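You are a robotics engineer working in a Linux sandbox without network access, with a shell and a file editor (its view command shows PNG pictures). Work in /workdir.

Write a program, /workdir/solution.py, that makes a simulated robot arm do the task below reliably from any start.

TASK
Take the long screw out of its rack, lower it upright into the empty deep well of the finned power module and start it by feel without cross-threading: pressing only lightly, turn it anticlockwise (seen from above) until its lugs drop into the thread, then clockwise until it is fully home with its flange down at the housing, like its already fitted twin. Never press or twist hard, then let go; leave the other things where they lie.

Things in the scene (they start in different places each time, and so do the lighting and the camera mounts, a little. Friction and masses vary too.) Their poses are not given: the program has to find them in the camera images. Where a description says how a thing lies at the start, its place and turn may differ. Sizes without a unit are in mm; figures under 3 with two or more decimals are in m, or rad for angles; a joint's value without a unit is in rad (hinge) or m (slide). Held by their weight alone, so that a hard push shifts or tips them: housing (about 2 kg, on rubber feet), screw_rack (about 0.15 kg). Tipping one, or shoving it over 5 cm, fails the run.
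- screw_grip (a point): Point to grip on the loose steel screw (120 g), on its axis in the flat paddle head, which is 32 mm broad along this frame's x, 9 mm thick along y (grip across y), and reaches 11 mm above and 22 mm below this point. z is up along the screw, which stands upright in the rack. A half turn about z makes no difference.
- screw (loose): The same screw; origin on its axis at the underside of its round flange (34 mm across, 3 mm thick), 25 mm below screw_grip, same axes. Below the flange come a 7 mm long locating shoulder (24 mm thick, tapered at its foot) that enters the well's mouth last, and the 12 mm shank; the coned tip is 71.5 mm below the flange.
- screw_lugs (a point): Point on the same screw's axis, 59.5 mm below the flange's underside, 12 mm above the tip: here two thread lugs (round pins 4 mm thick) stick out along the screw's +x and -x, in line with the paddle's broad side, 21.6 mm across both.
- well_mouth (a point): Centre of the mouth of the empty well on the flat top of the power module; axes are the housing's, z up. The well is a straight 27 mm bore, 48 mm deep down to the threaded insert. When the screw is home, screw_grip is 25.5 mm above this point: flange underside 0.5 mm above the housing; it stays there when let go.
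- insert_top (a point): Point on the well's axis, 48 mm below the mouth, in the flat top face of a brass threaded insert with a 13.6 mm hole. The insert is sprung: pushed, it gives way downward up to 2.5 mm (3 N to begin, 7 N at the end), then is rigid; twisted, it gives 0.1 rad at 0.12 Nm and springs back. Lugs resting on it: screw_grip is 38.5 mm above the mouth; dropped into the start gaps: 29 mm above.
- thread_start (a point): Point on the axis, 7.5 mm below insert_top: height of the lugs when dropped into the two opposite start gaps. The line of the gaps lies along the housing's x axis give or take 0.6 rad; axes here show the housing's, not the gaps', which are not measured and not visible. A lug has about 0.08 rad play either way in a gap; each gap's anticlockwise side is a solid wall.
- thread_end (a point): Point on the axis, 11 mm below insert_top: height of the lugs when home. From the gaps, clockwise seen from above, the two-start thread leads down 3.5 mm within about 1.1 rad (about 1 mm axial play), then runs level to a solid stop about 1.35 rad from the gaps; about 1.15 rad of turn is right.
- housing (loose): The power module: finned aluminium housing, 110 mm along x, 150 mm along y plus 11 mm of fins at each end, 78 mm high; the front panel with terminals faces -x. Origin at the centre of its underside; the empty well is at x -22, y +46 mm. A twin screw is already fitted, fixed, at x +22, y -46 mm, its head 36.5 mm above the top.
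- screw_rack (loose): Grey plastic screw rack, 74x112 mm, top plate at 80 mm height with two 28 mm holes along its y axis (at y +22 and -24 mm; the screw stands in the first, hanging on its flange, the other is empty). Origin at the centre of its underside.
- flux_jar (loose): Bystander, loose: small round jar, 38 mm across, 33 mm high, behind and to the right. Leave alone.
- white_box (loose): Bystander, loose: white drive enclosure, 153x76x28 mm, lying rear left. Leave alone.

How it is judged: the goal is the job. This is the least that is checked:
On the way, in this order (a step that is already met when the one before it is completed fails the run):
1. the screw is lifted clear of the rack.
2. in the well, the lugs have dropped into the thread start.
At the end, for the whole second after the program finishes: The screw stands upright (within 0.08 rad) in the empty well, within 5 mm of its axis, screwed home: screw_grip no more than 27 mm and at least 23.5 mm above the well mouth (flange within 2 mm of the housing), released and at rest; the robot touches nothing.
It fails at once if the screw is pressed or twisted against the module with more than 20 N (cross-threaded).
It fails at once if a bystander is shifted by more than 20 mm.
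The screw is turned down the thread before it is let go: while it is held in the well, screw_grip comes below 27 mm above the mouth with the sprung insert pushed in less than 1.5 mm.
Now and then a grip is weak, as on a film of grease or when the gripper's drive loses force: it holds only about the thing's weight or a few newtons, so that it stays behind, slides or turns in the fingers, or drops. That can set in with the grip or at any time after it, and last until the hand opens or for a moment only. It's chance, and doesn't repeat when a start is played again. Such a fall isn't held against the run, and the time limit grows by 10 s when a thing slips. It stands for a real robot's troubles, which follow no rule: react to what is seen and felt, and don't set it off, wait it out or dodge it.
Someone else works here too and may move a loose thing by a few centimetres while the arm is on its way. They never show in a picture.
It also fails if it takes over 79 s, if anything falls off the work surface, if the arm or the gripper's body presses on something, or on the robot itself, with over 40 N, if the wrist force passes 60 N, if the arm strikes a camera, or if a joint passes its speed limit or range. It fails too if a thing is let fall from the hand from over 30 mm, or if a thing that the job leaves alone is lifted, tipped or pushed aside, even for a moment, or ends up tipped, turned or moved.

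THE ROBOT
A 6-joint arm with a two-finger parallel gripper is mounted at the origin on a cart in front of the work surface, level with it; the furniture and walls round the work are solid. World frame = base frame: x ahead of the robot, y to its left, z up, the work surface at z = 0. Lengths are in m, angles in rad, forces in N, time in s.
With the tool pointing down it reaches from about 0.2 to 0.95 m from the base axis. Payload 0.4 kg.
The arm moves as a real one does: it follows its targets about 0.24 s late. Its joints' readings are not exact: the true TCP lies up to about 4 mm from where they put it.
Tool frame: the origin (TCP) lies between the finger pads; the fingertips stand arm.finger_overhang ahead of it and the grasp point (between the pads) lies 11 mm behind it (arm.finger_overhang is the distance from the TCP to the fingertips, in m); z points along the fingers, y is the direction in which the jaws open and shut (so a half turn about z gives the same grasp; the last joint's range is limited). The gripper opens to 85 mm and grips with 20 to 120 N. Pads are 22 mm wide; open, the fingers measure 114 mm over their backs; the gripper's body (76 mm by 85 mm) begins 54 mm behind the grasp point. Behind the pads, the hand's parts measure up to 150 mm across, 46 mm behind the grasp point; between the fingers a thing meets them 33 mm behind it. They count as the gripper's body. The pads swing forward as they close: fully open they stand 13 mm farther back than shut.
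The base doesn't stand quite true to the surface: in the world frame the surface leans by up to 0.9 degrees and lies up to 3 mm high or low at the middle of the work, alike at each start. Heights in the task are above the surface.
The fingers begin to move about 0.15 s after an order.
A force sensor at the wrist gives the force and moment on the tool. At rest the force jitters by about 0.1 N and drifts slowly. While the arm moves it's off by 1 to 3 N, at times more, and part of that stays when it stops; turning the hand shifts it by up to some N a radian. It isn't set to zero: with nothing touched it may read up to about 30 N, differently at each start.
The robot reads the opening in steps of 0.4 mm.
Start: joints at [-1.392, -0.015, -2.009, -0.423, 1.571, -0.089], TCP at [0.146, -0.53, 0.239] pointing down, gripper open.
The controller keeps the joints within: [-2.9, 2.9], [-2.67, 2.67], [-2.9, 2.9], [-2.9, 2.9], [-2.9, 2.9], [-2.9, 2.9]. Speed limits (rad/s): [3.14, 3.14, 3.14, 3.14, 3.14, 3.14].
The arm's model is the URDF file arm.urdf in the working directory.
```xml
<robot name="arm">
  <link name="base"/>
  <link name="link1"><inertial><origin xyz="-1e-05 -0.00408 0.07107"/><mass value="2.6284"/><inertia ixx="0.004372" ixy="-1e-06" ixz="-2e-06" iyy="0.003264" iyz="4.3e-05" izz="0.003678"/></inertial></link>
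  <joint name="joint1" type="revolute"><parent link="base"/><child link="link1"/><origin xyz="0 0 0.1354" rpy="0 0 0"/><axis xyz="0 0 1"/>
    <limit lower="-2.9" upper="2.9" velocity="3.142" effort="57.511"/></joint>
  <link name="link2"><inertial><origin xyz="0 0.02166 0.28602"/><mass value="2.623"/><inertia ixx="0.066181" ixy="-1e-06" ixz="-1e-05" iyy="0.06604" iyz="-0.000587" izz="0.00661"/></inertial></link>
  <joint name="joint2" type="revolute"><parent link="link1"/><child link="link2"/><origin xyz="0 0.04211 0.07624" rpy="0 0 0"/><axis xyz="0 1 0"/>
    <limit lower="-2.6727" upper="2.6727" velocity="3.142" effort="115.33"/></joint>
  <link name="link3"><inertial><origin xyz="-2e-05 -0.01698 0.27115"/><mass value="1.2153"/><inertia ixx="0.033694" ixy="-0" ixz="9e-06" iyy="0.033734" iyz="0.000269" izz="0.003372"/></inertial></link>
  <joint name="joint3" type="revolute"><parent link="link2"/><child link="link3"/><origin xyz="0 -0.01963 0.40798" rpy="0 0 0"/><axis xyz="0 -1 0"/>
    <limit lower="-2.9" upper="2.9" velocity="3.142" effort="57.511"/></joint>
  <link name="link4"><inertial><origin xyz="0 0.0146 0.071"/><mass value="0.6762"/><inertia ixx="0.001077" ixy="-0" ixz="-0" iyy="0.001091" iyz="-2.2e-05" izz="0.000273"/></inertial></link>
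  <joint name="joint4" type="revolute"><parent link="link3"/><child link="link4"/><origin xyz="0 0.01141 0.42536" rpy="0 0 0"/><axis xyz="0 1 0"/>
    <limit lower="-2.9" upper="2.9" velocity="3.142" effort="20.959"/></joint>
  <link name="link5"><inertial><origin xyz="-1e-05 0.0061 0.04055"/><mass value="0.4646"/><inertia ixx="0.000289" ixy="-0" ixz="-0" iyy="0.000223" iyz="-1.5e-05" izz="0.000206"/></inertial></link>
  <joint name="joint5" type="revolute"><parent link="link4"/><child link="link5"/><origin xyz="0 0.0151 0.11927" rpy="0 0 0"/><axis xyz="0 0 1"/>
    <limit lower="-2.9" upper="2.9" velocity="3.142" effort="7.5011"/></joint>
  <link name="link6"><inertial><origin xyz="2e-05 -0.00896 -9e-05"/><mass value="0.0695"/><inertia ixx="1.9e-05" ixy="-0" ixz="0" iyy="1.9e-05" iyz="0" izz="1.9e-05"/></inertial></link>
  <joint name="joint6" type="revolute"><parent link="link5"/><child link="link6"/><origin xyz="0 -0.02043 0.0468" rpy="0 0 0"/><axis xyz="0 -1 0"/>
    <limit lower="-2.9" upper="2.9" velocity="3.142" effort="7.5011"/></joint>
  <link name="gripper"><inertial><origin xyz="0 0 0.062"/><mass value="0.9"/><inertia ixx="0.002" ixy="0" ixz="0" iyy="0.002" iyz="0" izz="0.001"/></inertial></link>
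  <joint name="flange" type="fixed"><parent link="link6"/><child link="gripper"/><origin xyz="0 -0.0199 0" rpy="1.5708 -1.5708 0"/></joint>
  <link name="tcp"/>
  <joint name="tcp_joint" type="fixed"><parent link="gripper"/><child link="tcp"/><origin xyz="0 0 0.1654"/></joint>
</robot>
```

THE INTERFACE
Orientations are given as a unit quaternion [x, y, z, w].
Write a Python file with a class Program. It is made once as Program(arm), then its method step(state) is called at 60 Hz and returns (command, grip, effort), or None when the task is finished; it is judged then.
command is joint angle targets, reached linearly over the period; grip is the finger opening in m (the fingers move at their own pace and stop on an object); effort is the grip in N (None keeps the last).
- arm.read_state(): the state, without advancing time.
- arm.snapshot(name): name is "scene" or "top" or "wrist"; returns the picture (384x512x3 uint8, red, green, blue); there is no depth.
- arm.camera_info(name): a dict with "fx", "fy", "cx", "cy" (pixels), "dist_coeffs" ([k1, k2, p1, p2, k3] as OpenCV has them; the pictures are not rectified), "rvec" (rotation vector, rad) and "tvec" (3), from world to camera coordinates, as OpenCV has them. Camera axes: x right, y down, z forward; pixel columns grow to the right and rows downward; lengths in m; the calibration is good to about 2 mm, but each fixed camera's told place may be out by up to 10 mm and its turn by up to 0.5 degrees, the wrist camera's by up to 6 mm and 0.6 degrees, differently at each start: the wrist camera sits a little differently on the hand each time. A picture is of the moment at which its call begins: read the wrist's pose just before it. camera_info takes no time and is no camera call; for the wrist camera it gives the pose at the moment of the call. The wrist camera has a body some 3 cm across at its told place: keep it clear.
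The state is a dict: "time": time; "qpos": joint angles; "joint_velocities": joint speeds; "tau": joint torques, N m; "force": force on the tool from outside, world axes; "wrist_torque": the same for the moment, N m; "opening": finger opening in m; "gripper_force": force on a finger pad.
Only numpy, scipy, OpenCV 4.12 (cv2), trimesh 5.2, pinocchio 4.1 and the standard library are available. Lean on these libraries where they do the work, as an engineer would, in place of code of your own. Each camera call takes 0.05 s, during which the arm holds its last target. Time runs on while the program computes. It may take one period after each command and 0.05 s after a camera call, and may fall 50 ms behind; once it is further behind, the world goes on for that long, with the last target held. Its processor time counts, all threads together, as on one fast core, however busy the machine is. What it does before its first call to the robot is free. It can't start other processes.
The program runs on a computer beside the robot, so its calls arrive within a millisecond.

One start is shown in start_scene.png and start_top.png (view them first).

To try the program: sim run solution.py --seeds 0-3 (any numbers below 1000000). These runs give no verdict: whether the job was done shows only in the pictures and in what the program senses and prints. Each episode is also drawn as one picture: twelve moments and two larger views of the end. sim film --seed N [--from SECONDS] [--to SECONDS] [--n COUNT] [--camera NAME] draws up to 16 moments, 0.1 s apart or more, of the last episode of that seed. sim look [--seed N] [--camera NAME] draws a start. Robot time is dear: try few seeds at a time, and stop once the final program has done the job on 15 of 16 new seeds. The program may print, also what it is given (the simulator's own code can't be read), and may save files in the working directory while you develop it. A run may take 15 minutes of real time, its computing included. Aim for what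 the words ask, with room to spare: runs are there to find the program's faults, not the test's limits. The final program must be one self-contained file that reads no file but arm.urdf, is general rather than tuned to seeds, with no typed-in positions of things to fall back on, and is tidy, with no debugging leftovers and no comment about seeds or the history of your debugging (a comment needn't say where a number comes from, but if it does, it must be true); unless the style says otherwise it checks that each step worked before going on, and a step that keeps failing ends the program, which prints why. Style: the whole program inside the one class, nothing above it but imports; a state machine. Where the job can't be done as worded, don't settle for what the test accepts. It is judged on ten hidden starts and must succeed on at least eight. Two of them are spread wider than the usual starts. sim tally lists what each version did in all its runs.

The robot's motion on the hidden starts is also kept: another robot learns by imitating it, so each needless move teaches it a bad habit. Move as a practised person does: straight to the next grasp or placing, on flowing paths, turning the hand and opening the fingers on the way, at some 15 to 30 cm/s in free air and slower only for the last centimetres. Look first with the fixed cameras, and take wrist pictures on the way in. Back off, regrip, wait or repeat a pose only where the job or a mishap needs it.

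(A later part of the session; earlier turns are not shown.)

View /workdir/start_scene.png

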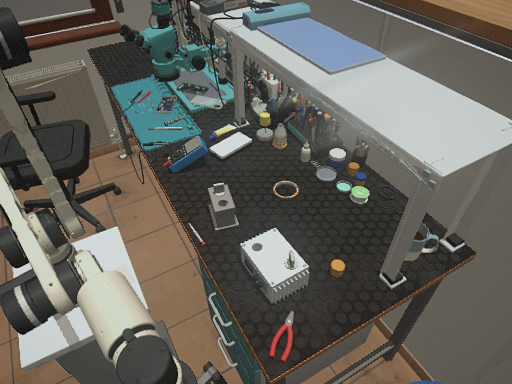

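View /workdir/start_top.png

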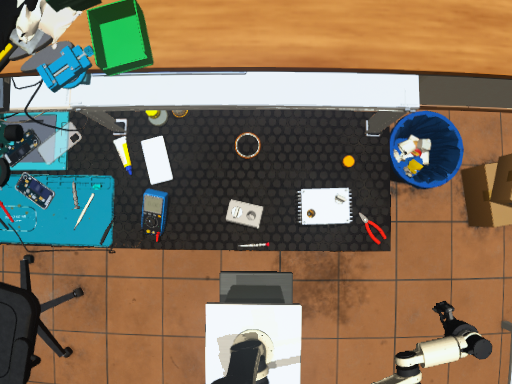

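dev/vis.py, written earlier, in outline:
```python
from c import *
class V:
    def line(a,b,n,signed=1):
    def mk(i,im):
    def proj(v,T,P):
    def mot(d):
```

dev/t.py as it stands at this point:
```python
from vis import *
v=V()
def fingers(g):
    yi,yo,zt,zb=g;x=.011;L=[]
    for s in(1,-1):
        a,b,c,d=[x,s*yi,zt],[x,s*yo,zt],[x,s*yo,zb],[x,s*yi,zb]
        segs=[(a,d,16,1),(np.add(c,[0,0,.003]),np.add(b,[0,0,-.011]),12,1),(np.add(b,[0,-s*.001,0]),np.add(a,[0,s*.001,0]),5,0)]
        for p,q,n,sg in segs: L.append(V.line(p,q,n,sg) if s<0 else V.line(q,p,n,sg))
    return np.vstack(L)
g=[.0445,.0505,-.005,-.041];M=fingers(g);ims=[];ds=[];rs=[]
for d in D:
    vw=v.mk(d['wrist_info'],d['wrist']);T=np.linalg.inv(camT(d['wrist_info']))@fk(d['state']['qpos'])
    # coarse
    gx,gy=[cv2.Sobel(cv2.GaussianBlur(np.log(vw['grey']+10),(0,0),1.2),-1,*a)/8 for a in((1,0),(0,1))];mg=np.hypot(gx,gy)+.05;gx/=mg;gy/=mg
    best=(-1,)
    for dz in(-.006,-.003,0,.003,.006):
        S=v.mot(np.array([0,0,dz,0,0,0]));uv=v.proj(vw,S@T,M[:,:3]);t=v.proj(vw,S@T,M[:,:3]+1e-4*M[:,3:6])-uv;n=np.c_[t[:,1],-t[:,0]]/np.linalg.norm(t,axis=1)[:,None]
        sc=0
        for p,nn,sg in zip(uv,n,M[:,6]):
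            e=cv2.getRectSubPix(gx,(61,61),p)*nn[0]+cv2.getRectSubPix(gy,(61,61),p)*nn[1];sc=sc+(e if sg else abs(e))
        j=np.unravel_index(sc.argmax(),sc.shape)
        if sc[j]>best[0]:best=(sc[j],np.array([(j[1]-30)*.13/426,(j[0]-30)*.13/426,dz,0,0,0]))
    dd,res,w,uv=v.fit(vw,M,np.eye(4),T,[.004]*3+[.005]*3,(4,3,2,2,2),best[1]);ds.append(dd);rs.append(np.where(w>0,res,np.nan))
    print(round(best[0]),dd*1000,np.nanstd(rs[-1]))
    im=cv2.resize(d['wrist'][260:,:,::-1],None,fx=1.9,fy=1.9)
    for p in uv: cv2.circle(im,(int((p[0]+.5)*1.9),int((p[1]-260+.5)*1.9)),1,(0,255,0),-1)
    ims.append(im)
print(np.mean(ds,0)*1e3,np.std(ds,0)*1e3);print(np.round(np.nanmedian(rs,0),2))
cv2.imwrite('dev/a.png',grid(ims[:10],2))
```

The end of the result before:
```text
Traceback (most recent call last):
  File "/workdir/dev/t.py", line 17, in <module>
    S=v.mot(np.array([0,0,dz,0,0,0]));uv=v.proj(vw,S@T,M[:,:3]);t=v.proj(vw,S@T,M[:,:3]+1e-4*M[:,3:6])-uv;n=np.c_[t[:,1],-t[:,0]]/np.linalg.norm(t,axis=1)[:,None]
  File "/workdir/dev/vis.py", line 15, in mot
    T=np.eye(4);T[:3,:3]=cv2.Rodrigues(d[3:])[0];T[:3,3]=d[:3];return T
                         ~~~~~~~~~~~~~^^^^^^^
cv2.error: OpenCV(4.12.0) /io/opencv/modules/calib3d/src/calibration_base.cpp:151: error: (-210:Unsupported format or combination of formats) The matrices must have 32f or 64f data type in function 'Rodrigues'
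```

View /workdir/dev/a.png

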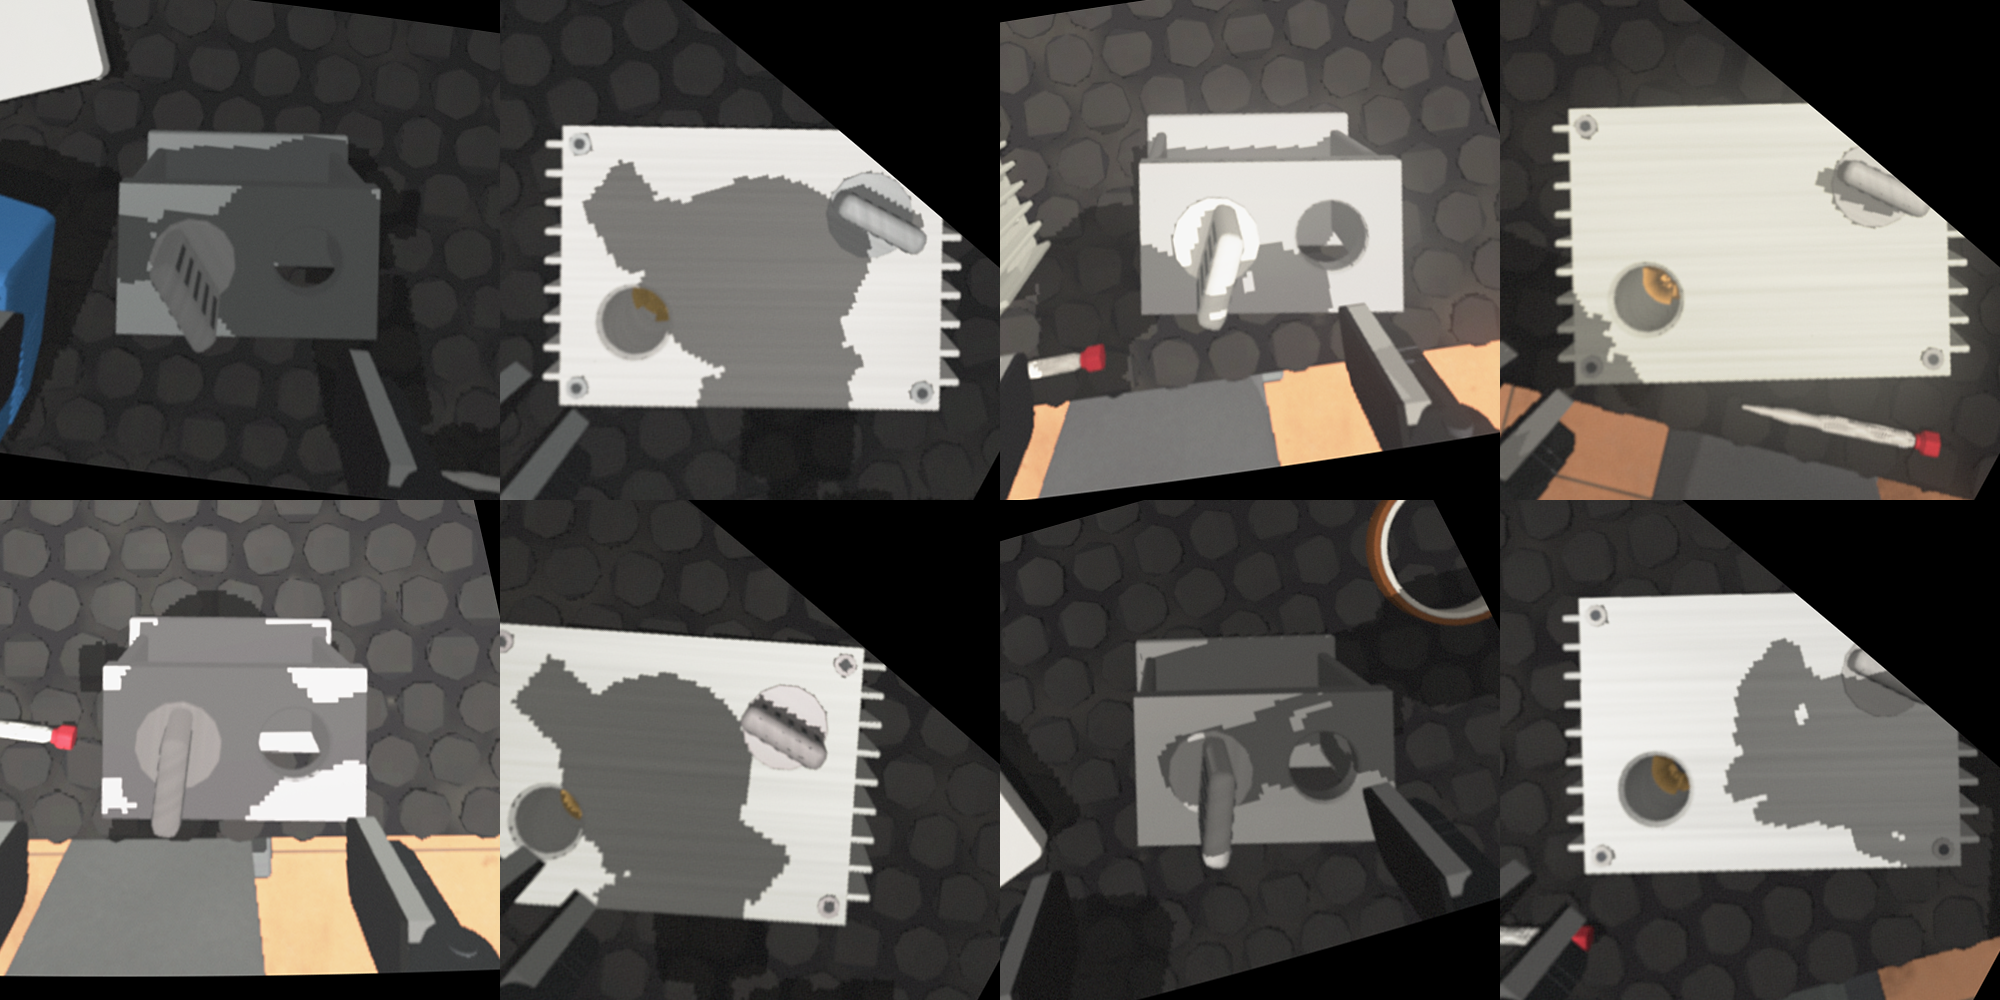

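```bash
cd /workdir; sed -i 's/(-.006,-.003,0,.003,.006)/(-.006,-.003,0.,.003,.006)/' dev/t.py; python dev/t.py
```

View /workdir/dev/a.png

```text
28 [-4.5055  4.199   4.4757 -0.5096 -0.0309  0.7966] 0.8324204986810336
28 [-3.696   4.5699  4.6131 -0.7841  0.2693  0.7629] 0.8193164841365113
28 [ 6.741   9.9481  3.0775 -1.7382  1.1285 -1.1605] 0.665721185928918
25 [ 8.13    4.8558  1.1936 -1.1207  1.3904 -1.0176] 0.8778171128178144
25 [-4.4649  1.5518 -2.756  -0.9674 -1.0895  0.3243] 0.7580151909435132
25 [-2.2881  1.7173 -1.8613 -0.6017 -0.0005  0.0506] 0.6491597230173545
30 [ 3.94    7.1572 -0.5712 -1.8681  0.3291 -1.082 ] 0.9525975328136699
28 [ 1.2595  4.6362 -0.5101 -1.075   0.2341 -0.464 ] 0.6287841157718851
26 [-3.7715  2.7018 -0.6481 -1.0802 -0.9342  0.0916] 0.6940606192812442
26 [ 8.5482  4.85    1.3996 -1.1385  1.2043 -1.2311] 1.1561904340045728
28 [-3.1117  2.5476 -4.9526 -1.6106 -0.9161 -0.1322] 0.6525436697352751
24 [-3.6789 -3.0777 -0.6794  0.2981 -0.6372  0.837 ] 0.5099057999420704
25 [-3.8349  1.5654  2.2426 -0.1591 -0.7411  0.502 ] 0.6104767926361319
28 [ 8.0657  7.4534  3.739  -1.2792  1.2999 -0.8544] 1.032567604483249
28 [ 2.3484  5.4201 -1.5666 -1.4573 -0.1178 -0.8654] 0.9419328862294039
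26 [-2.6932  1.8007 -2.1511 -0.4716 -0.1423  1.0908] 0.6912833123061867
[ 0.4368  3.8685  0.3153 -0.9727  0.0779 -0.147 ] [4.923  2.9272 2.6894 0.5652 0.8052 0.787 ]
[-0.39  0.01 -0.27 -0.13 -0.06  0.25 -0.01  0.05  0.05  0.16  0.12  0.09  0.12  0.3   0.16  2.02 -0.04  0.04 -0.   -0.07 -0.08  0.01  0.01  0.1  -0.04  0.05
 -0.03 -0.06  0.3   0.02 -0.23 -0.53 -0.1  -0.01  0.02 -0.1   0.13  0.25  0.04  0.14  0.07 -0.11  0.01 -0.01  0.   -0.03 -0.01 -0.06  0.05  0.07 -0.55  0.34
 -0.11 -0.03 -0.01 -0.3  -0.09  0.    0.01 -0.25 -0.22  0.59 -0.01 -0.3  -0.6   0.09]
```

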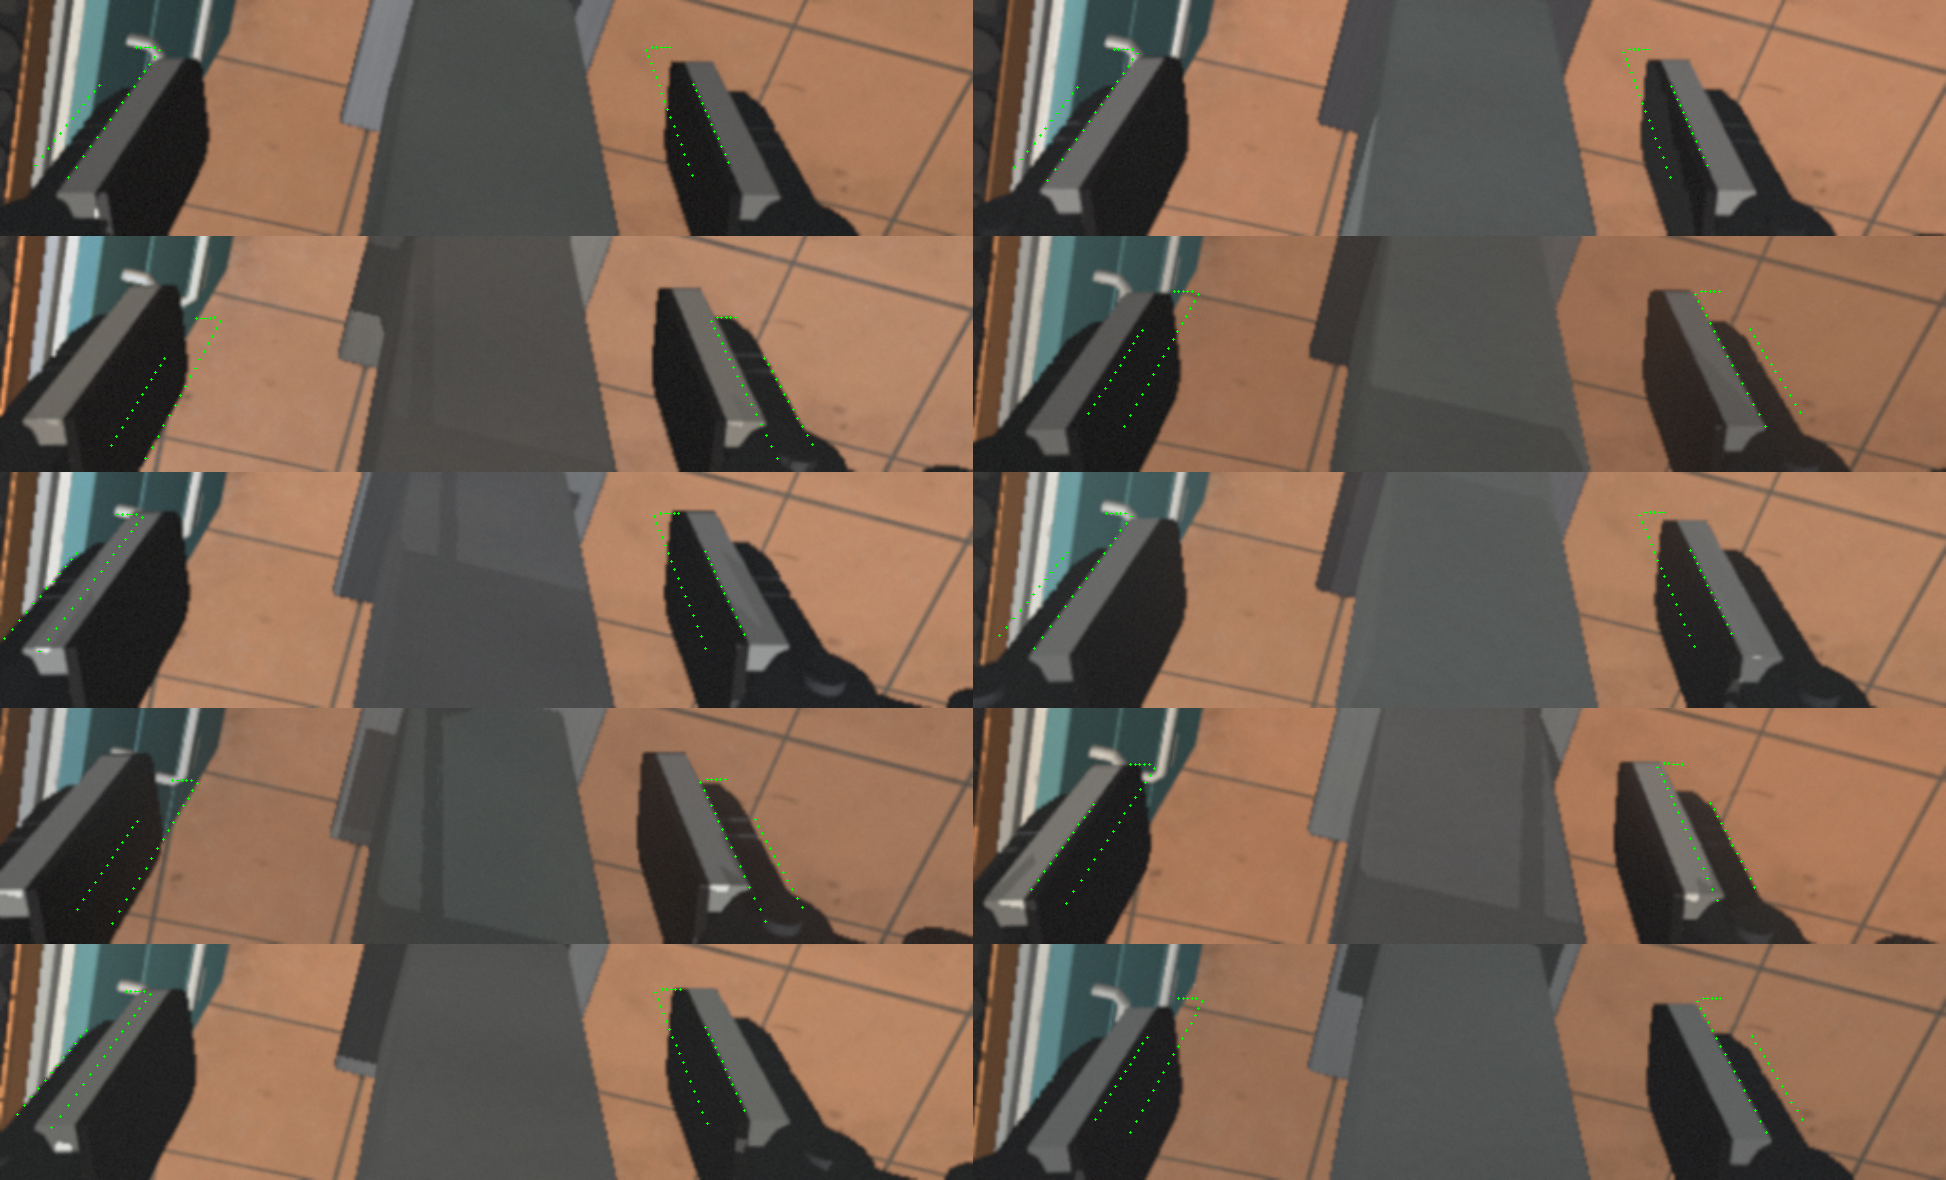

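```bash
cd /workdir; python - <<'E'
s=open('dev/t.py').read()
s=s.replace("if s<0 else","if s>0 else")
s=s.replace("5,0)]","5,0),([-x,s*.0427,-.025],[-x,s*.0427,-.010],8,1),(np.add(d,[0,s*.001,0]),np.add(c,[0,-s*.001,0]),4,0)]")
s=s.replace("g=[.0445,.0505,-.005,-.041]","import sys;g=eval(sys.argv[1])").replace("print(np.round(np.nanmedian(rs,0),2))","print(np.round(np.nanmedian(rs,0),2).reshape(2,-1))")
open('dev/t.py','w').write(s)
E
python dev/t.py "[.0445,.0500,-.0055,-.043]"
```

View /workdir/dev/a.png

```text
62 [ 1.0442  5.2448 -0.2057 -0.5288  1.7319  2.2265] 0.6599752566544171
62 [ 1.8577  4.6496  2.9406 -0.4279  1.4785  0.0071] 0.834889233739041
63 [-1.6208  2.8936 -2.6875 -0.3932  0.1628  2.7269] 0.7882571062999242
57 [ 1.9585  3.3008 -0.5308 -0.2279  0.5318  0.3022] 0.8723548694893127
63 [ 0.1543  0.2187 -6.1212 -0.1909 -0.583  -0.5136] 0.7749051682827337
60 [ 3.175   1.7124 -3.7313 -0.8097  0.8594 -1.5819] 0.8655170916730762
55 [-4.8099  0.831  -4.2073 -0.1355 -1.3462  0.3062] 0.8794277436775232
60 [-3.3433  2.9027 -0.101  -0.3961 -0.9774 -0.0821] 0.7991232749959796
62 [ 0.7419  1.5503 -4.5125  0.14    0.2259  0.6401] 0.7476837143940022
58 [ 2.5787  4.5819 -2.2374 -0.5885 -0.2388 -0.0646] 0.7913881776684684
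61 [ 2.5064  2.2298 -4.5892 -0.659   0.4065  1.6315] 0.9031962971308538
61 [ 1.9036 -3.3866 -0.7929  0.9274  0.342   0.4098] 0.763110169849458
61 [ 0.6585 -1.1772  2.822   0.498   0.3283  1.3397] 0.7335361396423041
62 [-1.1142  1.6118 -2.518   0.1108  0.0662  0.9737] 0.7871627904113608
61 [-3.0103  3.6404  2.1016  0.1182 -1.4405 -0.8961] 0.7496984315312385
61 [ 2.6245  1.6498 -3.4759  0.5516  0.6104 -3.49  ] 0.7671911354127664
[ 0.3316  2.0284 -1.7404 -0.1257  0.1349  0.2459] [2.3504 2.1572 2.6774 0.4692 0.866  1.4438]
[[ 0.06  0.13  0.16  0.16  0.22  0.11  0.12  0.18  0.14  0.08  0.25  0.16  0.18  0.28  0.25 -0.45  0.88  0.87  0.8   0.72  0.73  0.8   0.73  0.69  0.63  0.65
   0.54  0.66  0.03  0.03  0.05  0.07  0.1  -1.22 -1.24 -1.33 -1.28 -1.31 -1.31 -1.3  -1.16 -0.08 -1.19 -0.08  0.4 ]
 [-0.51  0.08  0.24  0.19  0.22  0.24  0.18  0.15  0.16  0.2   0.17  0.11  0.15  0.14  0.09 -0.11  0.61  0.57  0.57  0.58  0.68  0.62  0.66  0.69  0.65  0.69
   0.76  0.91  1.15  0.25  0.21  0.39 -0.12 -1.01 -1.1  -0.97 -1.02 -1.01 -1.07 -1.2  -1.33 -0.67 -0.52 -0.   -0.14]]
```

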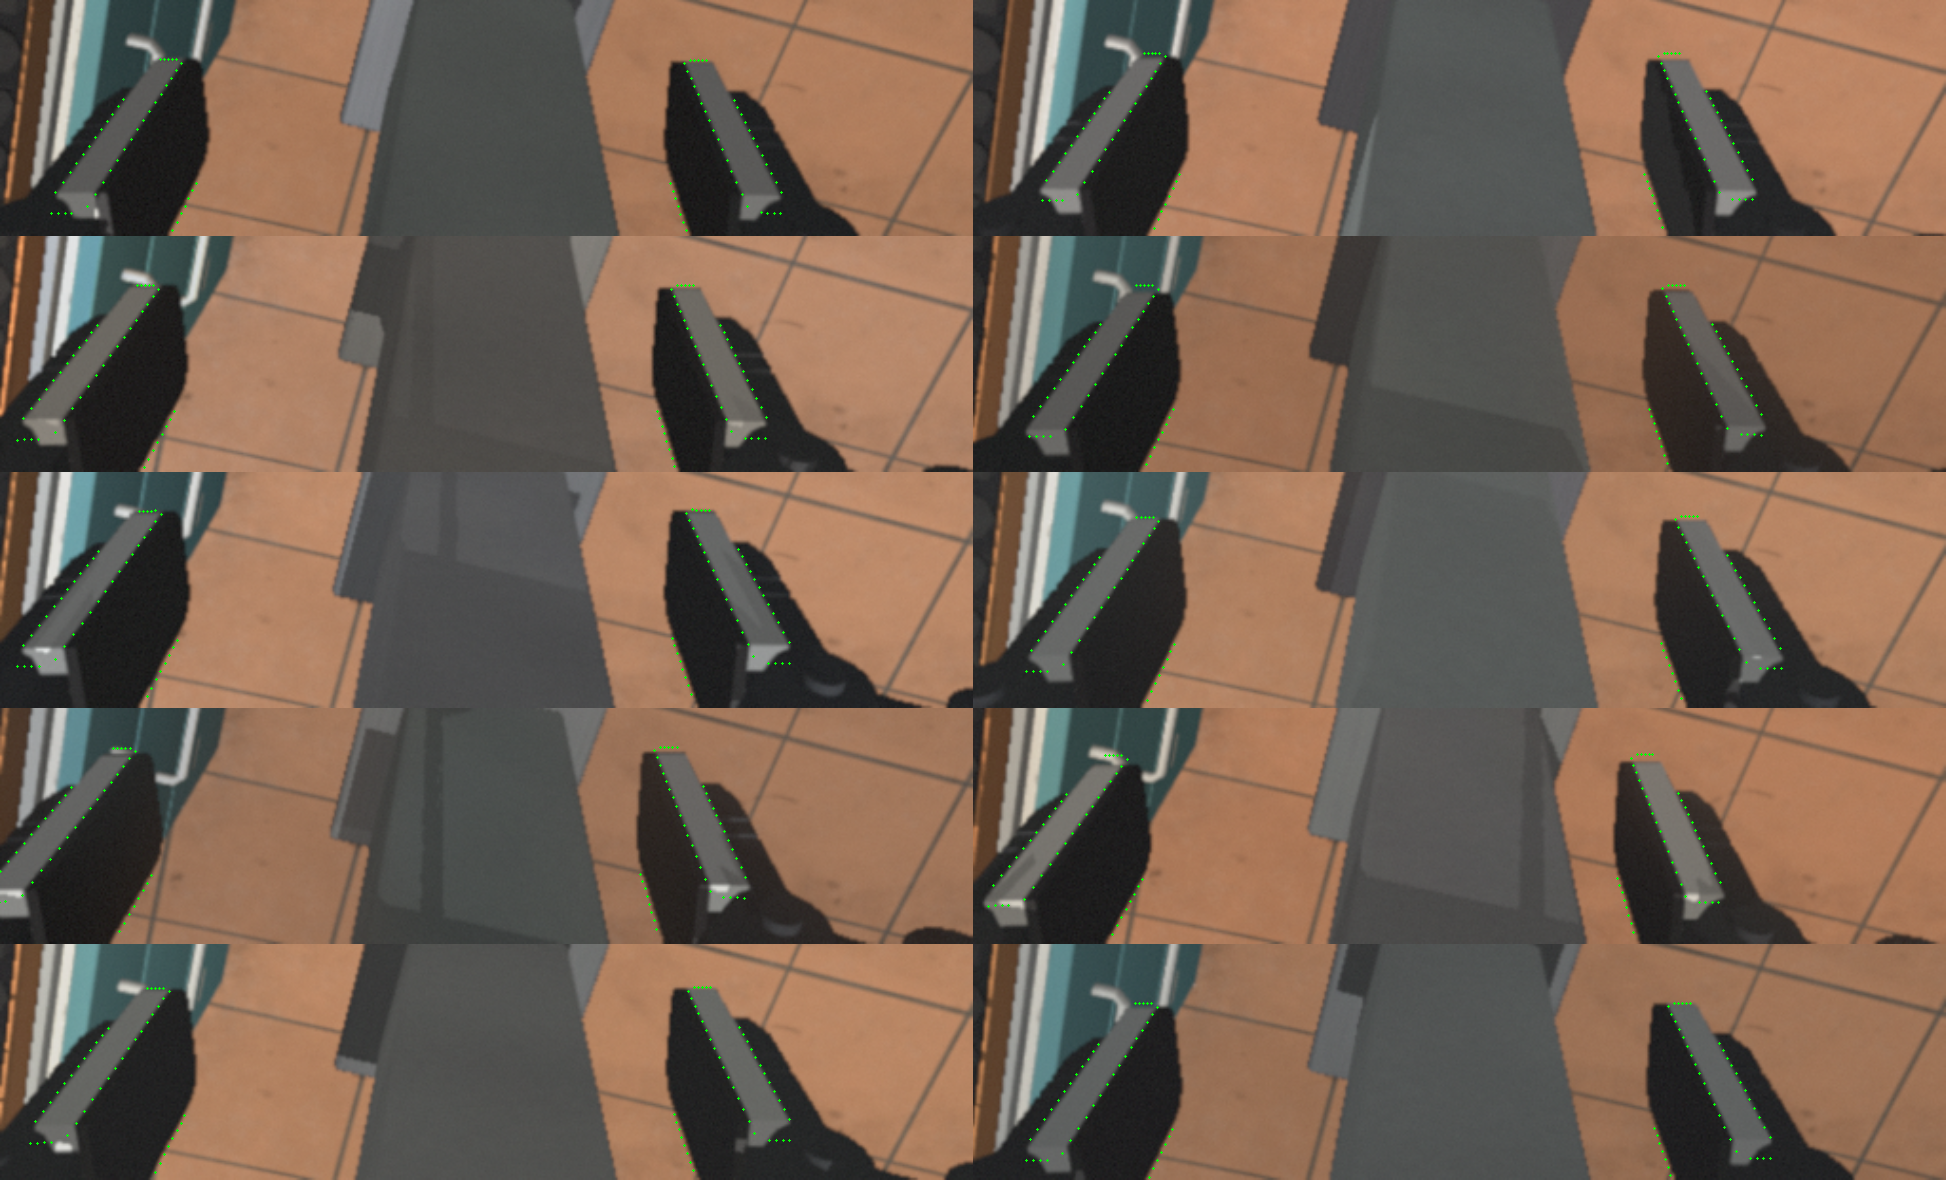

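```bash
cd /workdir; cat >> dev/vis.py <<'E'
v=V()
def fingers(g):
    yi,yo,zt,yp=g;x=.011;L=[]
    for s in(1,-1):
        segs=[([x,s*yi,zt-.002],[x,s*yi,zt-.031],16,1),([x,s*yo,zt-.031],[x,s*yo,zt-.011],12,1),([x,s*(yo-.001),zt],[x,s*(yi+.0005),zt],6,0),([-x,s*yp,zt-.018],[-x,s*yp,zt-.004],8,1)]
        for p,q,n,sg in segs: L.append(V.line(p,q,n,sg) if s>0 else V.line(q,p,n,sg))
    return np.vstack(L)
def mount(info,im,q,M):
    vw=v.mk(info,im);T=np.linalg.inv(camT(info))@fk(q)
    gx,gy=[cv2.Sobel(cv2.GaussianBlur(np.log(vw['grey']+10),(0,0),1.),-1,*a)/8 for a in((1,0),(0,1))];mg=np.hypot(gx,gy)+.05;gx/=mg;gy/=mg
    best=(-1,)
    for dz in np.arange(-.0075,.008,.0015):
        S=v.mot(np.array([0,0,dz,0,0,0]));uv=v.proj(vw,S@T,M[:,:3]);t=v.proj(vw,S@T,M[:,:3]+1e-4*M[:,3:6])-uv;n=np.c_[t[:,1],-t[:,0]]/np.linalg.norm(t,axis=1)[:,None]
        sc=0
        for p,nn,sg in zip(uv,n,M[:,6]):
            e=cv2.getRectSubPix(gx,(61,61),p)*nn[0]+cv2.getRectSubPix(gy,(61,61),p)*nn[1];sc=sc+(e if sg else abs(e))
        j=np.unravel_index(sc.argmax(),sc.shape)
        if sc[j]>best[0]:best=(sc[j],np.array([(j[1]-30)*.13/426,(j[0]-30)*.13/426,dz,0,0,0]))
    dd,res,w,uv=v.fit(vw,M,np.eye(4),T,[.01]*3+[.012]*3,(6,4,3,2,2),best[1])
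    return dd,np.where(w>0,res,np.nan),v.mot(dd)@T,T
E
cat > dev/t.py <<'E'
from vis import *
import sys
g=eval(sys.argv[1]);M=fingers(g);ds=[];rs=[]
for d in D:
    dd,res,T1,T0=mount(d['wrist_info'],d['wrist'],d['state']['qpos'],M);rs.append(res)
    ds.append(np.r_[np.linalg.inv(T1)[:3,3]-np.linalg.inv(T0)[:3,3],dd[3:]]);print(np.round(ds[-1]*1e3,1),np.nanstd(res))
print(np.mean(ds,0)*1e3,np.std(ds,0)*1e3);print(np.round(np.nanmedian(rs,0),2).reshape(2,-1))
def rect(w,h,n,z=0):
    c=[[w,-h,z],[-w,-h,z],[-w,h,z],[w,h,z]]
    return np.vstack([V.line(c[(k+1)%4],c[k],n) for k in range(4)])
HM=rect(.055,.075,30)
from scipy.optimize import minimize
for f in sorted(glob.glob('dev/ex_*.pkl')):
    log,pics,HR=pickle.load(open(f,'rb'));P={p[0]:p for p in pics};p=P['start']
    dd,res,T1,T0=mount(p[2],p[3],p[1]['qpos'],M);print('mount',dd*1e3)
    for names,MM,c,z in((('h1','h2','h3'),HM,HR[0],.078),(('r1','r2','r3','r4'),rect(.03,.052,20),HR[1],.08)):
      for tag in names:
        p=P[tag];vw=v.mk(p[2],p[3]);C=T1@np.linalg.inv(fk(p[1]['qpos']));best=(0,)
        for dx in(-.024,-.012,0,.012,.024):
          for dy in(-.024,-.012,0,.012,.024):
            O=v.mot(np.array([c[0]+dx,c[1]+dy,z,0,0,c[2]]))
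            d,res,w,uv=v.fit(vw,MM,C@O,np.eye(4),[.03,.03,.002,.002,.002,.2],(16,12,6,3))
            sc=(w*(abs(res)<1)).sum()
            if sc>best[0]:best=(sc,O@v.mot(d))
        O=best[1];d,res,w,uv=v.fit(vw,MM,C@O,np.eye(4),[.03,.03,.02,.03,.03,.2],(3,2,2));O=O@v.mot(d)
        print(tag,round(best[0]),O[:3,3]*1e3,O[:2,2],np.arctan2(O[1,0],O[0,0]).round(3),np.median(abs(res[w>0])).round(2))
E
python dev/t.py "[.0447,.0497,-.0057,.0427]"
```

```text
[ 4.9 -1.4  1.3 -1.5 -0.1  5.2] 0.4953206199500429
[ 5.2 -1.9  0.4 -1.7  1.2  2. ] 0.4653127574540256
[ 1.6  1.5  3.1 -2.7 -0.6  5.3] 0.4974331887892609
[ 2.7 -1.6  2.6 -3.   0.5 -5.5] 0.5111306375701947
[-2.   0.1  5.6 -2.4 -0.5 -5.1] 0.5278170966949947
[ 0.4 -3.4  4.2 -2.6  1.6  3.6] 0.46301488184362083
[-0.9  4.6  4.6 -3.9  0.1  6.2] 0.42739722560035265
[ 2.7  3.1  2.1 -3.  -2.   2.4] 0.633470357541198
[-0.4 -0.6  4.5 -3.8 -0.5 -4.2] 0.46401285879087956
[ 3.3 -2.2  4.  -2.7  0.2 -7.3] 0.4597980376547671
[-0.  -2.   5.8 -4.4 -0.7 -8.2] 0.48943768633700846
[-3.8 -1.8 -0.9 -2.   0.5  0.9] 0.4425323141501622
[-0.6 -0.4 -2.5 -2.1 -0.7 -6.9] 0.41772789370714186
[ 0.6  0.8  2.3 -1.7 -2.2  1.2] 0.6597005820920526
[ 3.8  3.3 -1.3 -3.3 -1.2 -4.4] 0.5310471330726986
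[ 0.5 -2.3  3.3 -0.4  1.7 -5.4] 0.48885108337700184
[ 1.126  -0.2568  2.4412 -2.5862 -0.1698 -1.2718] [2.4213 2.2542 2.4008 0.9795 1.0822 4.9082]
[[-0.09 -0.13 -0.15 -0.19 -0.17 -0.18 -0.2  -0.17 -0.2  -0.24 -0.26 -0.28 -0.25 -0.2  -0.25 -0.2  -0.39 -0.37 -0.35 -0.41 -0.45 -0.51 -0.32 -0.51 -0.39 -0.38
  -0.37 -0.43 -0.03 -0.02 -0.01 -0.01 -0.02  0.03 -1.36 -1.43 -1.47 -1.44 -1.38 -1.24 -1.35 -1.3 ]
 [-0.23 -0.3  -0.28 -0.3  -0.3  -0.33 -0.21 -0.35 -0.32 -0.33 -0.31 -0.29 -0.22 -0.25 -0.32 -0.35 -0.34 -0.39 -0.31 -0.35 -0.33 -0.33 -0.24 -0.36 -0.35 -0.42
  -0.39 -0.39 -0.23  0.05  0.07  0.03  0.12  0.02 -1.18 -1.19 -1.11 -1.08 -1.11 -1.12 -1.15 -1.18]]
mount [ 2.2187  4.1983 -2.5357 -3.8549  0.2897 -6.622 ]
h1 81 [ 549.526  -201.0001   77.7857] [-0.0056  0.0018] -0.292 0.12
h2 72 [ 549.1962 -201.0677   77.5168] [-0.0071  0.0025] -0.292 0.09
h3 69 [ 549.0294 -199.9036   77.5973] [-0.0024 -0.0006] -0.292 0.12
r1 60 [512.008  195.2897  77.4389] [ 0.001  -0.0027] 0.088 0.08
r2 56 [511.8327 195.0109  76.9849] [0.0006 0.0001] 0.089 0.07
r3 55 [511.7372 194.8121  76.7914] [-0.0036 -0.0005] 0.089 0.07
r4 44 [513.5484 192.7101  80.6688] [-0.0045 -0.0006] 0.089 0.08
mount [-3.1154  3.2432 -1.0415 -2.8033 -2.1214  2.3995]
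h1 74 [449.7443  96.618   76.5554] [-0.0014  0.0025] 0.276 0.08
h2 69 [449.7096  96.6091  76.4003] [-0.0024  0.0032] 0.277 0.08
h3 66 [449.5045  97.6391  76.623 ] [-0.0022  0.0049] 0.277 0.09
r1 63 [ 444.0553 -112.296    79.9028] [-0.002   0.0047] -0.122 0.11
r2 61 [ 444.0125 -112.3275   79.4826] [-0.0004  0.0038] -0.123 0.06
r3 59 [ 444.0851 -112.3327   79.4213] [-0.0017  0.0055] -0.122 0.05
r4 62 [ 443.6335 -112.849    79.2239] [-0.0036  0.0028] -0.123 0.1
mount [ 0.6405  1.1571 -4.3712 -3.2986 -0.7362 -3.8999]
h1 56 [560.2454 135.2786  76.2438] [-0.0067  0.0017] 0.048 0.1
h2 51 [560.1121 135.6042  75.958 ] [-0.0085  0.0042] 0.048 0.09
h3 41 [560.1266 133.8219  75.5938] [0.0002 0.0012] 0.048 0.12
r1 57 [420.6665 -84.888   79.2038] [0.0129 0.0051] -0.025 0.24
r2 55 [420.4719 -84.9154  78.3596] [0.0113 0.008 ] -0.023 0.19
r3 54 [420.3506 -84.9404  78.0294] [0.0068 0.0064] -0.022 0.2
r4 50 [420.7374 -86.3571  79.9946] [-0.007  -0.0022] -0.027 0.19
mount [ 1.7521  4.8569  0.3562 -2.9489 -2.2011  5.5023]
h1 75 [ 477.5613 -165.1157   77.6903] [-0.0018  0.0039] -0.242 0.12
h2 69 [ 477.6871 -164.8788   77.5444] [-0.0016  0.0067] -0.242 0.11
h3 63 [ 478.799  -163.7981   77.7945] [-0.0073  0.0093] -0.241 0.09
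r1 62 [608.2974 164.9273  78.4105] [-0.0012  0.0011] -0.236 0.1
r2 61 [608.4525 165.2556  77.7937] [-0.0023  0.0065] -0.237 0.06
r3 55 [608.2371 165.4486  77.4451] [-0.0017  0.0116] -0.235 0.07
r4 62 [607.6458 164.8167  77.6099] [0.0035 0.0055] -0.237 0.11
```

```bash
cd /workdir; for g in "[.0453,.0507,-.0057,.0437]" "[.0452,.0505,-.0050,.0436]"; do python dev/t.py "$g" | tail -n +17; done
```

```text
[ 2.5209  0.201   0.6704 -0.7379  1.6865 -2.2822] [2.4837 2.4563 2.5138 1.7356 3.2776 3.7383]
[[ 0.01  0.06  0.13  0.08  0.07  0.08  0.06  0.15  0.08  0.13  0.12  0.12  0.2   0.27  0.2   0.26  0.15  0.19  0.24  0.22  0.15  0.17  0.28  0.11  0.23  0.17
   0.23  0.24 -0.03 -0.04 -0.02 -0.03 -0.03  0.06  0.   -0.02 -0.   -0.08 -0.01  0.    0.04 -0.01]
 [ 0.19  0.18  0.24  0.15  0.14  0.1   0.14  0.03  0.11  0.05  0.11  0.06  0.04  0.05  0.03 -0.03  0.07  0.06  0.06  0.09  0.03  0.1   0.06  0.09  0.05  0.09
   0.06  0.11 -0.32  0.07  0.06  0.05  0.1   0.09  0.14  0.07  0.06  0.25  0.18  0.06  0.07  0.11]]
mount [ 2.6452  5.0807 -0.1993 -1.575  -3.6777 -5.8452]
h1 82 [ 549.739  -202.1723   79.8644] [-0.0023  0.0016] -0.29 0.13
h2 72 [ 549.5834 -202.2316   79.5651] [-0.003   0.0025] -0.29 0.11
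h3 69 [ 550.3304 -199.7981   79.8972] [-0.0023  0.0033] -0.29 0.12
r1 60 [513.0181 194.6087  79.6721] [0.0034 0.0014] 0.09 0.06
r2 56 [512.931  194.5139  79.118 ] [0.0019 0.0046] 0.092 0.08
r3 55 [512.9039 194.4413  78.9024] [-0.0012  0.0045] 0.092 0.07
r4 44 [514.0693 191.6539  82.6784] [-0.0014 -0.0004] 0.09 0.07
mount [-4.1097  4.0196  0.9515 -0.6337  3.0812  0.1139]
h1 74 [450.5224  96.3785  78.1882] [-0.0009 -0.0017] 0.273 0.08
h2 69 [450.4931  96.1656  78.0267] [-0.002  -0.0018] 0.273 0.09
h3 38 [448.066  104.4987  78.1823] [0.0036 0.0061] 0.274 0.09
r1 63 [ 444.7094 -111.8374   81.4631] [0.0001 0.0027] -0.127 0.1
r2 61 [ 444.823  -112.0865   81.1703] [0.0019 0.0005] -0.127 0.05
r3 59 [ 444.9594 -112.2235   81.1055] [0.0009 0.0019] -0.126 0.06
r4 62 [ 444.3959 -113.2902   80.9874] [-0.0052  0.0009] -0.126 0.11
mount [ 0.4201  1.8101 -2.21   -1.8333 -0.1007 -3.6444]
h1 56 [561.028  134.6848  78.1735] [-0.0062  0.0008] 0.048 0.1
h2 51 [560.9315 134.9945  77.8252] [-0.0063  0.0024] 0.048 0.09
h3 42 [560.7642 136.7425  78.0004] [-0.0071  0.0016] 0.047 0.11
r1 57 [421.5644 -84.9129  81.1204] [0.0139 0.0048] -0.025 0.24
r2 55 [421.4699 -84.9693  80.3118] [0.0124 0.0081] -0.023 0.19
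r3 54 [421.3902 -85.023   79.9742] [0.008  0.0061] -0.022 0.21
r4 51 [421.468  -87.0601  81.9338] [-0.0058 -0.0032] -0.027 0.19
mount [ 0.3191  5.8003  2.656  -0.1164  6.3181  3.4017]
h1 75 [ 478.4577 -165.6107   79.5124] [-0.0042 -0.0019] -0.247 0.11
h2 70 [ 478.3755 -165.6596   79.3733] [-0.0053  0.0003] -0.246 0.1
h3 64 [ 479.3669 -163.0388   79.5349] [-0.0023  0.0039] -0.246 0.1
r1 62 [609.0923 165.665   80.1774] [-0.0001  0.0006] -0.24 0.09
r2 61 [609.3743 165.8975  79.7764] [0.0014 0.0002] -0.241 0.06
r3 55 [609.2504 165.8923  79.4586] [0.002  0.0045] -0.24 0.07
r4 62 [608.7218 164.6108  79.6002] [ 0.0006 -0.0002] -0.242 0.11
[ 2.1859  0.0725  1.57   -1.8392  1.2669 -1.6315] [2.451  2.4065 2.4513 1.8397 3.4046 4.1046]
[[-0.03 -0.02  0.01 -0.   -0.02 -0.02 -0.02  0.02 -0.02  0.02  0.02  0.    0.05  0.09  0.09  0.11  0.01  0.04  0.12  0.09  0.06  0.02  0.21 -0.    0.07  0.04
   0.04  0.07 -0.04 -0.03 -0.02 -0.03 -0.03  0.07 -0.02  0.01  0.   -0.09 -0.1  -0.03  0.04 -0.04]
 [ 0.08  0.02  0.03  0.04  0.01 -0.02  0.02 -0.08  0.03 -0.02  0.06 -0.02 -0.01 -0.03 -0.   -0.09 -0.08 -0.05 -0.01 -0.05 -0.06  0.   -0.01 -0.   -0.03 -0.05
  -0.04 -0.02 -0.31  0.09  0.07  0.08  0.11 -0.09  0.17  0.07  0.07  0.15  0.14  0.07  0.07  0.09]]
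mount [ 2.7223  5.1301 -1.2436 -2.0923 -3.9291 -5.5492]
h1 82 [ 549.67   -202.016    78.8432] [-0.0021  0.0019] -0.29 0.13
h2 72 [ 549.4988 -202.0661   78.5559] [-0.0037  0.0027] -0.29 0.1
h3 68 [ 550.1691 -199.8731   78.8333] [-0.0024  0.0034] -0.29 0.12
r1 60 [512.863  194.5958  78.5833] [0.0027 0.0005] 0.09 0.08
r2 56 [512.7584 194.5123  78.0788] [0.0014 0.0036] 0.092 0.07
r3 54 [512.7059 194.463   77.8494] [-0.0014  0.0046] 0.092 0.08
r4 44 [513.9336 191.7872  81.657 ] [-0.0022  0.0002] 0.091 0.07
mount [-3.972   4.0242 -0.0822 -1.5823  2.3993  0.335 ]
h1 74 [450.4344  96.3949  77.1883] [-0.0012 -0.0015] 0.273 0.08
h2 69 [450.3707  96.2321  77.0315] [-0.0027 -0.0012] 0.274 0.09
h3 44 [445.9955 111.5072  77.2248] [-0.0008  0.0048] 0.274 0.16
r1 63 [ 444.6521 -111.8988   80.475 ] [-0.0008  0.0017] -0.126 0.11
r2 61 [ 444.7159 -112.1202   80.1322] [0.001  0.0004] -0.126 0.06
r3 60 [ 444.8069 -112.2375   80.0837] [-0.      0.0016] -0.126 0.07
r4 62 [ 444.2923 -113.2212   79.944 ] [-0.005  0.001] -0.126 0.1
mount [ 0.5998  1.7516 -3.2456 -3.2632 -1.0948 -3.5566]
h1 56 [560.944  134.6661  77.1588] [-0.0073  0.0022] 0.049 0.1
h2 52 [560.8168 135.0244  76.791 ] [-0.0076  0.0042] 0.049 0.09
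h3 42 [560.7491 136.3539  76.7245] [-0.0054  0.0003] 0.048 0.12
r1 57 [421.6028 -85.0354  80.1366] [0.0128 0.0056] -0.024 0.22
r2 55 [421.3979 -85.0468  79.2442] [0.0113 0.008 ] -0.023 0.17
r3 54 [421.2705 -85.0618  78.8992] [0.0069 0.0064] -0.022 0.19
r4 50 [421.3617 -87.0286  80.8497] [-0.0063 -0.0017] -0.026 0.2
mount [ 0.4986  5.6481  1.6786 -2.1552  5.2423  3.593 ]
h1 75 [ 478.4249 -165.6608   78.6137] [-0.0046  0.0001] -0.246 0.11
h2 70 [ 478.33   -165.6055   78.448 ] [-0.0058  0.003 ] -0.246 0.09
h3 64 [ 479.3614 -163.1081   78.4875] [-0.0032  0.0037] -0.245 0.09
r1 62 [609.1916 165.5352  79.3051] [-0.0011 -0.0008] -0.24 0.08
r2 61 [609.3723 165.8217  78.7055] [-0.0001  0.0014] -0.24 0.07
r3 55 [609.1798 165.8415  78.3653] [-0.0008  0.0069] -0.239 0.07
r4 62 [608.6665 164.5764  78.567 ] [-0.0001  0.0014] -0.241 0.12
```

```bash
cd /workdir; python - <<'E'
s=open('dev/vis.py').read()
s=s.replace("yi,yo,zt,yp=g;","yi,yo,zt,yp,tl=g;").replace("    return np.vstack(L)","    M=np.vstack(L);M[:,4]+=np.sign(M[:,1])*tl*M[:,5];M[:,1]+=np.sign(M[:,1])*tl*(M[:,2]-zt)\n    return M")
open('dev/vis.py','w').write(s)
E
cat > dev/t2.py <<'E'
from vis import *
from scipy.optimize import least_squares
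def r(g,pr=0):
    M=fingers(np.r_[g[:4]/1e3,g[4]/30]);ds=[];rs=[]
    for d in D:
        dd,res,T1,T0=mount(d['wrist_info'],d['wrist'],d['state']['qpos'],M);rs.append(res)
        ds.append(np.r_[np.linalg.inv(T1)[:3,3]-np.linalg.inv(T0)[:3,3],dd[3:]])
    mu=np.mean(ds,0)*1e3;rs=np.nanmedian(rs,0)
    if pr: print(g,mu,np.std(ds,0)*1e3,rs.round(2))
    return np.r_[mu[0]-.3,mu[2],mu[3]*.3,rs*2]
g=np.array([45.2,50.5,-5.5,43.6,0])
for it in range(3):
    r0=r(g);J=np.array([(r(g+e)-r0)/.15 for e in np.eye(5)*.15]).T;g=g-np.linalg.lstsq(J,r0)[0]
r(g,1)
E
python dev/t2.py
```

```text
[45.2268 50.5103 -5.6629 43.6077  0.0334] [ 2.0807  0.092   0.8181 -2.7678  1.3718 -1.718 ] [2.4515 2.3909 2.4498 1.9819 3.295  4.138 ] [-0.12 -0.04 -0.04 -0.05 -0.07 -0.05 -0.05  0.01 -0.07  0.01 -0.01 -0.01  0.04  0.06  0.04  0.14 -0.01 -0.02  0.06  0.07  0.02  0.02  0.16  0.    0.03  0.03
  0.03  0.05 -0.04 -0.03 -0.02 -0.03 -0.02  0.06 -0.04 -0.02 -0.01 -0.14 -0.09 -0.04  0.02 -0.02  0.05  0.03  0.01 -0.01  0.   -0.03 -0.   -0.1  -0.01 -0.03
  0.02 -0.05 -0.03 -0.04 -0.07 -0.1  -0.05 -0.05 -0.04 -0.04 -0.07 -0.01 -0.04 -0.03 -0.08 -0.06 -0.1  -0.05 -0.28  0.11  0.08  0.05  0.11 -0.1   0.07  0.06
  0.04  0.14  0.18  0.09  0.06  0.01]
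```

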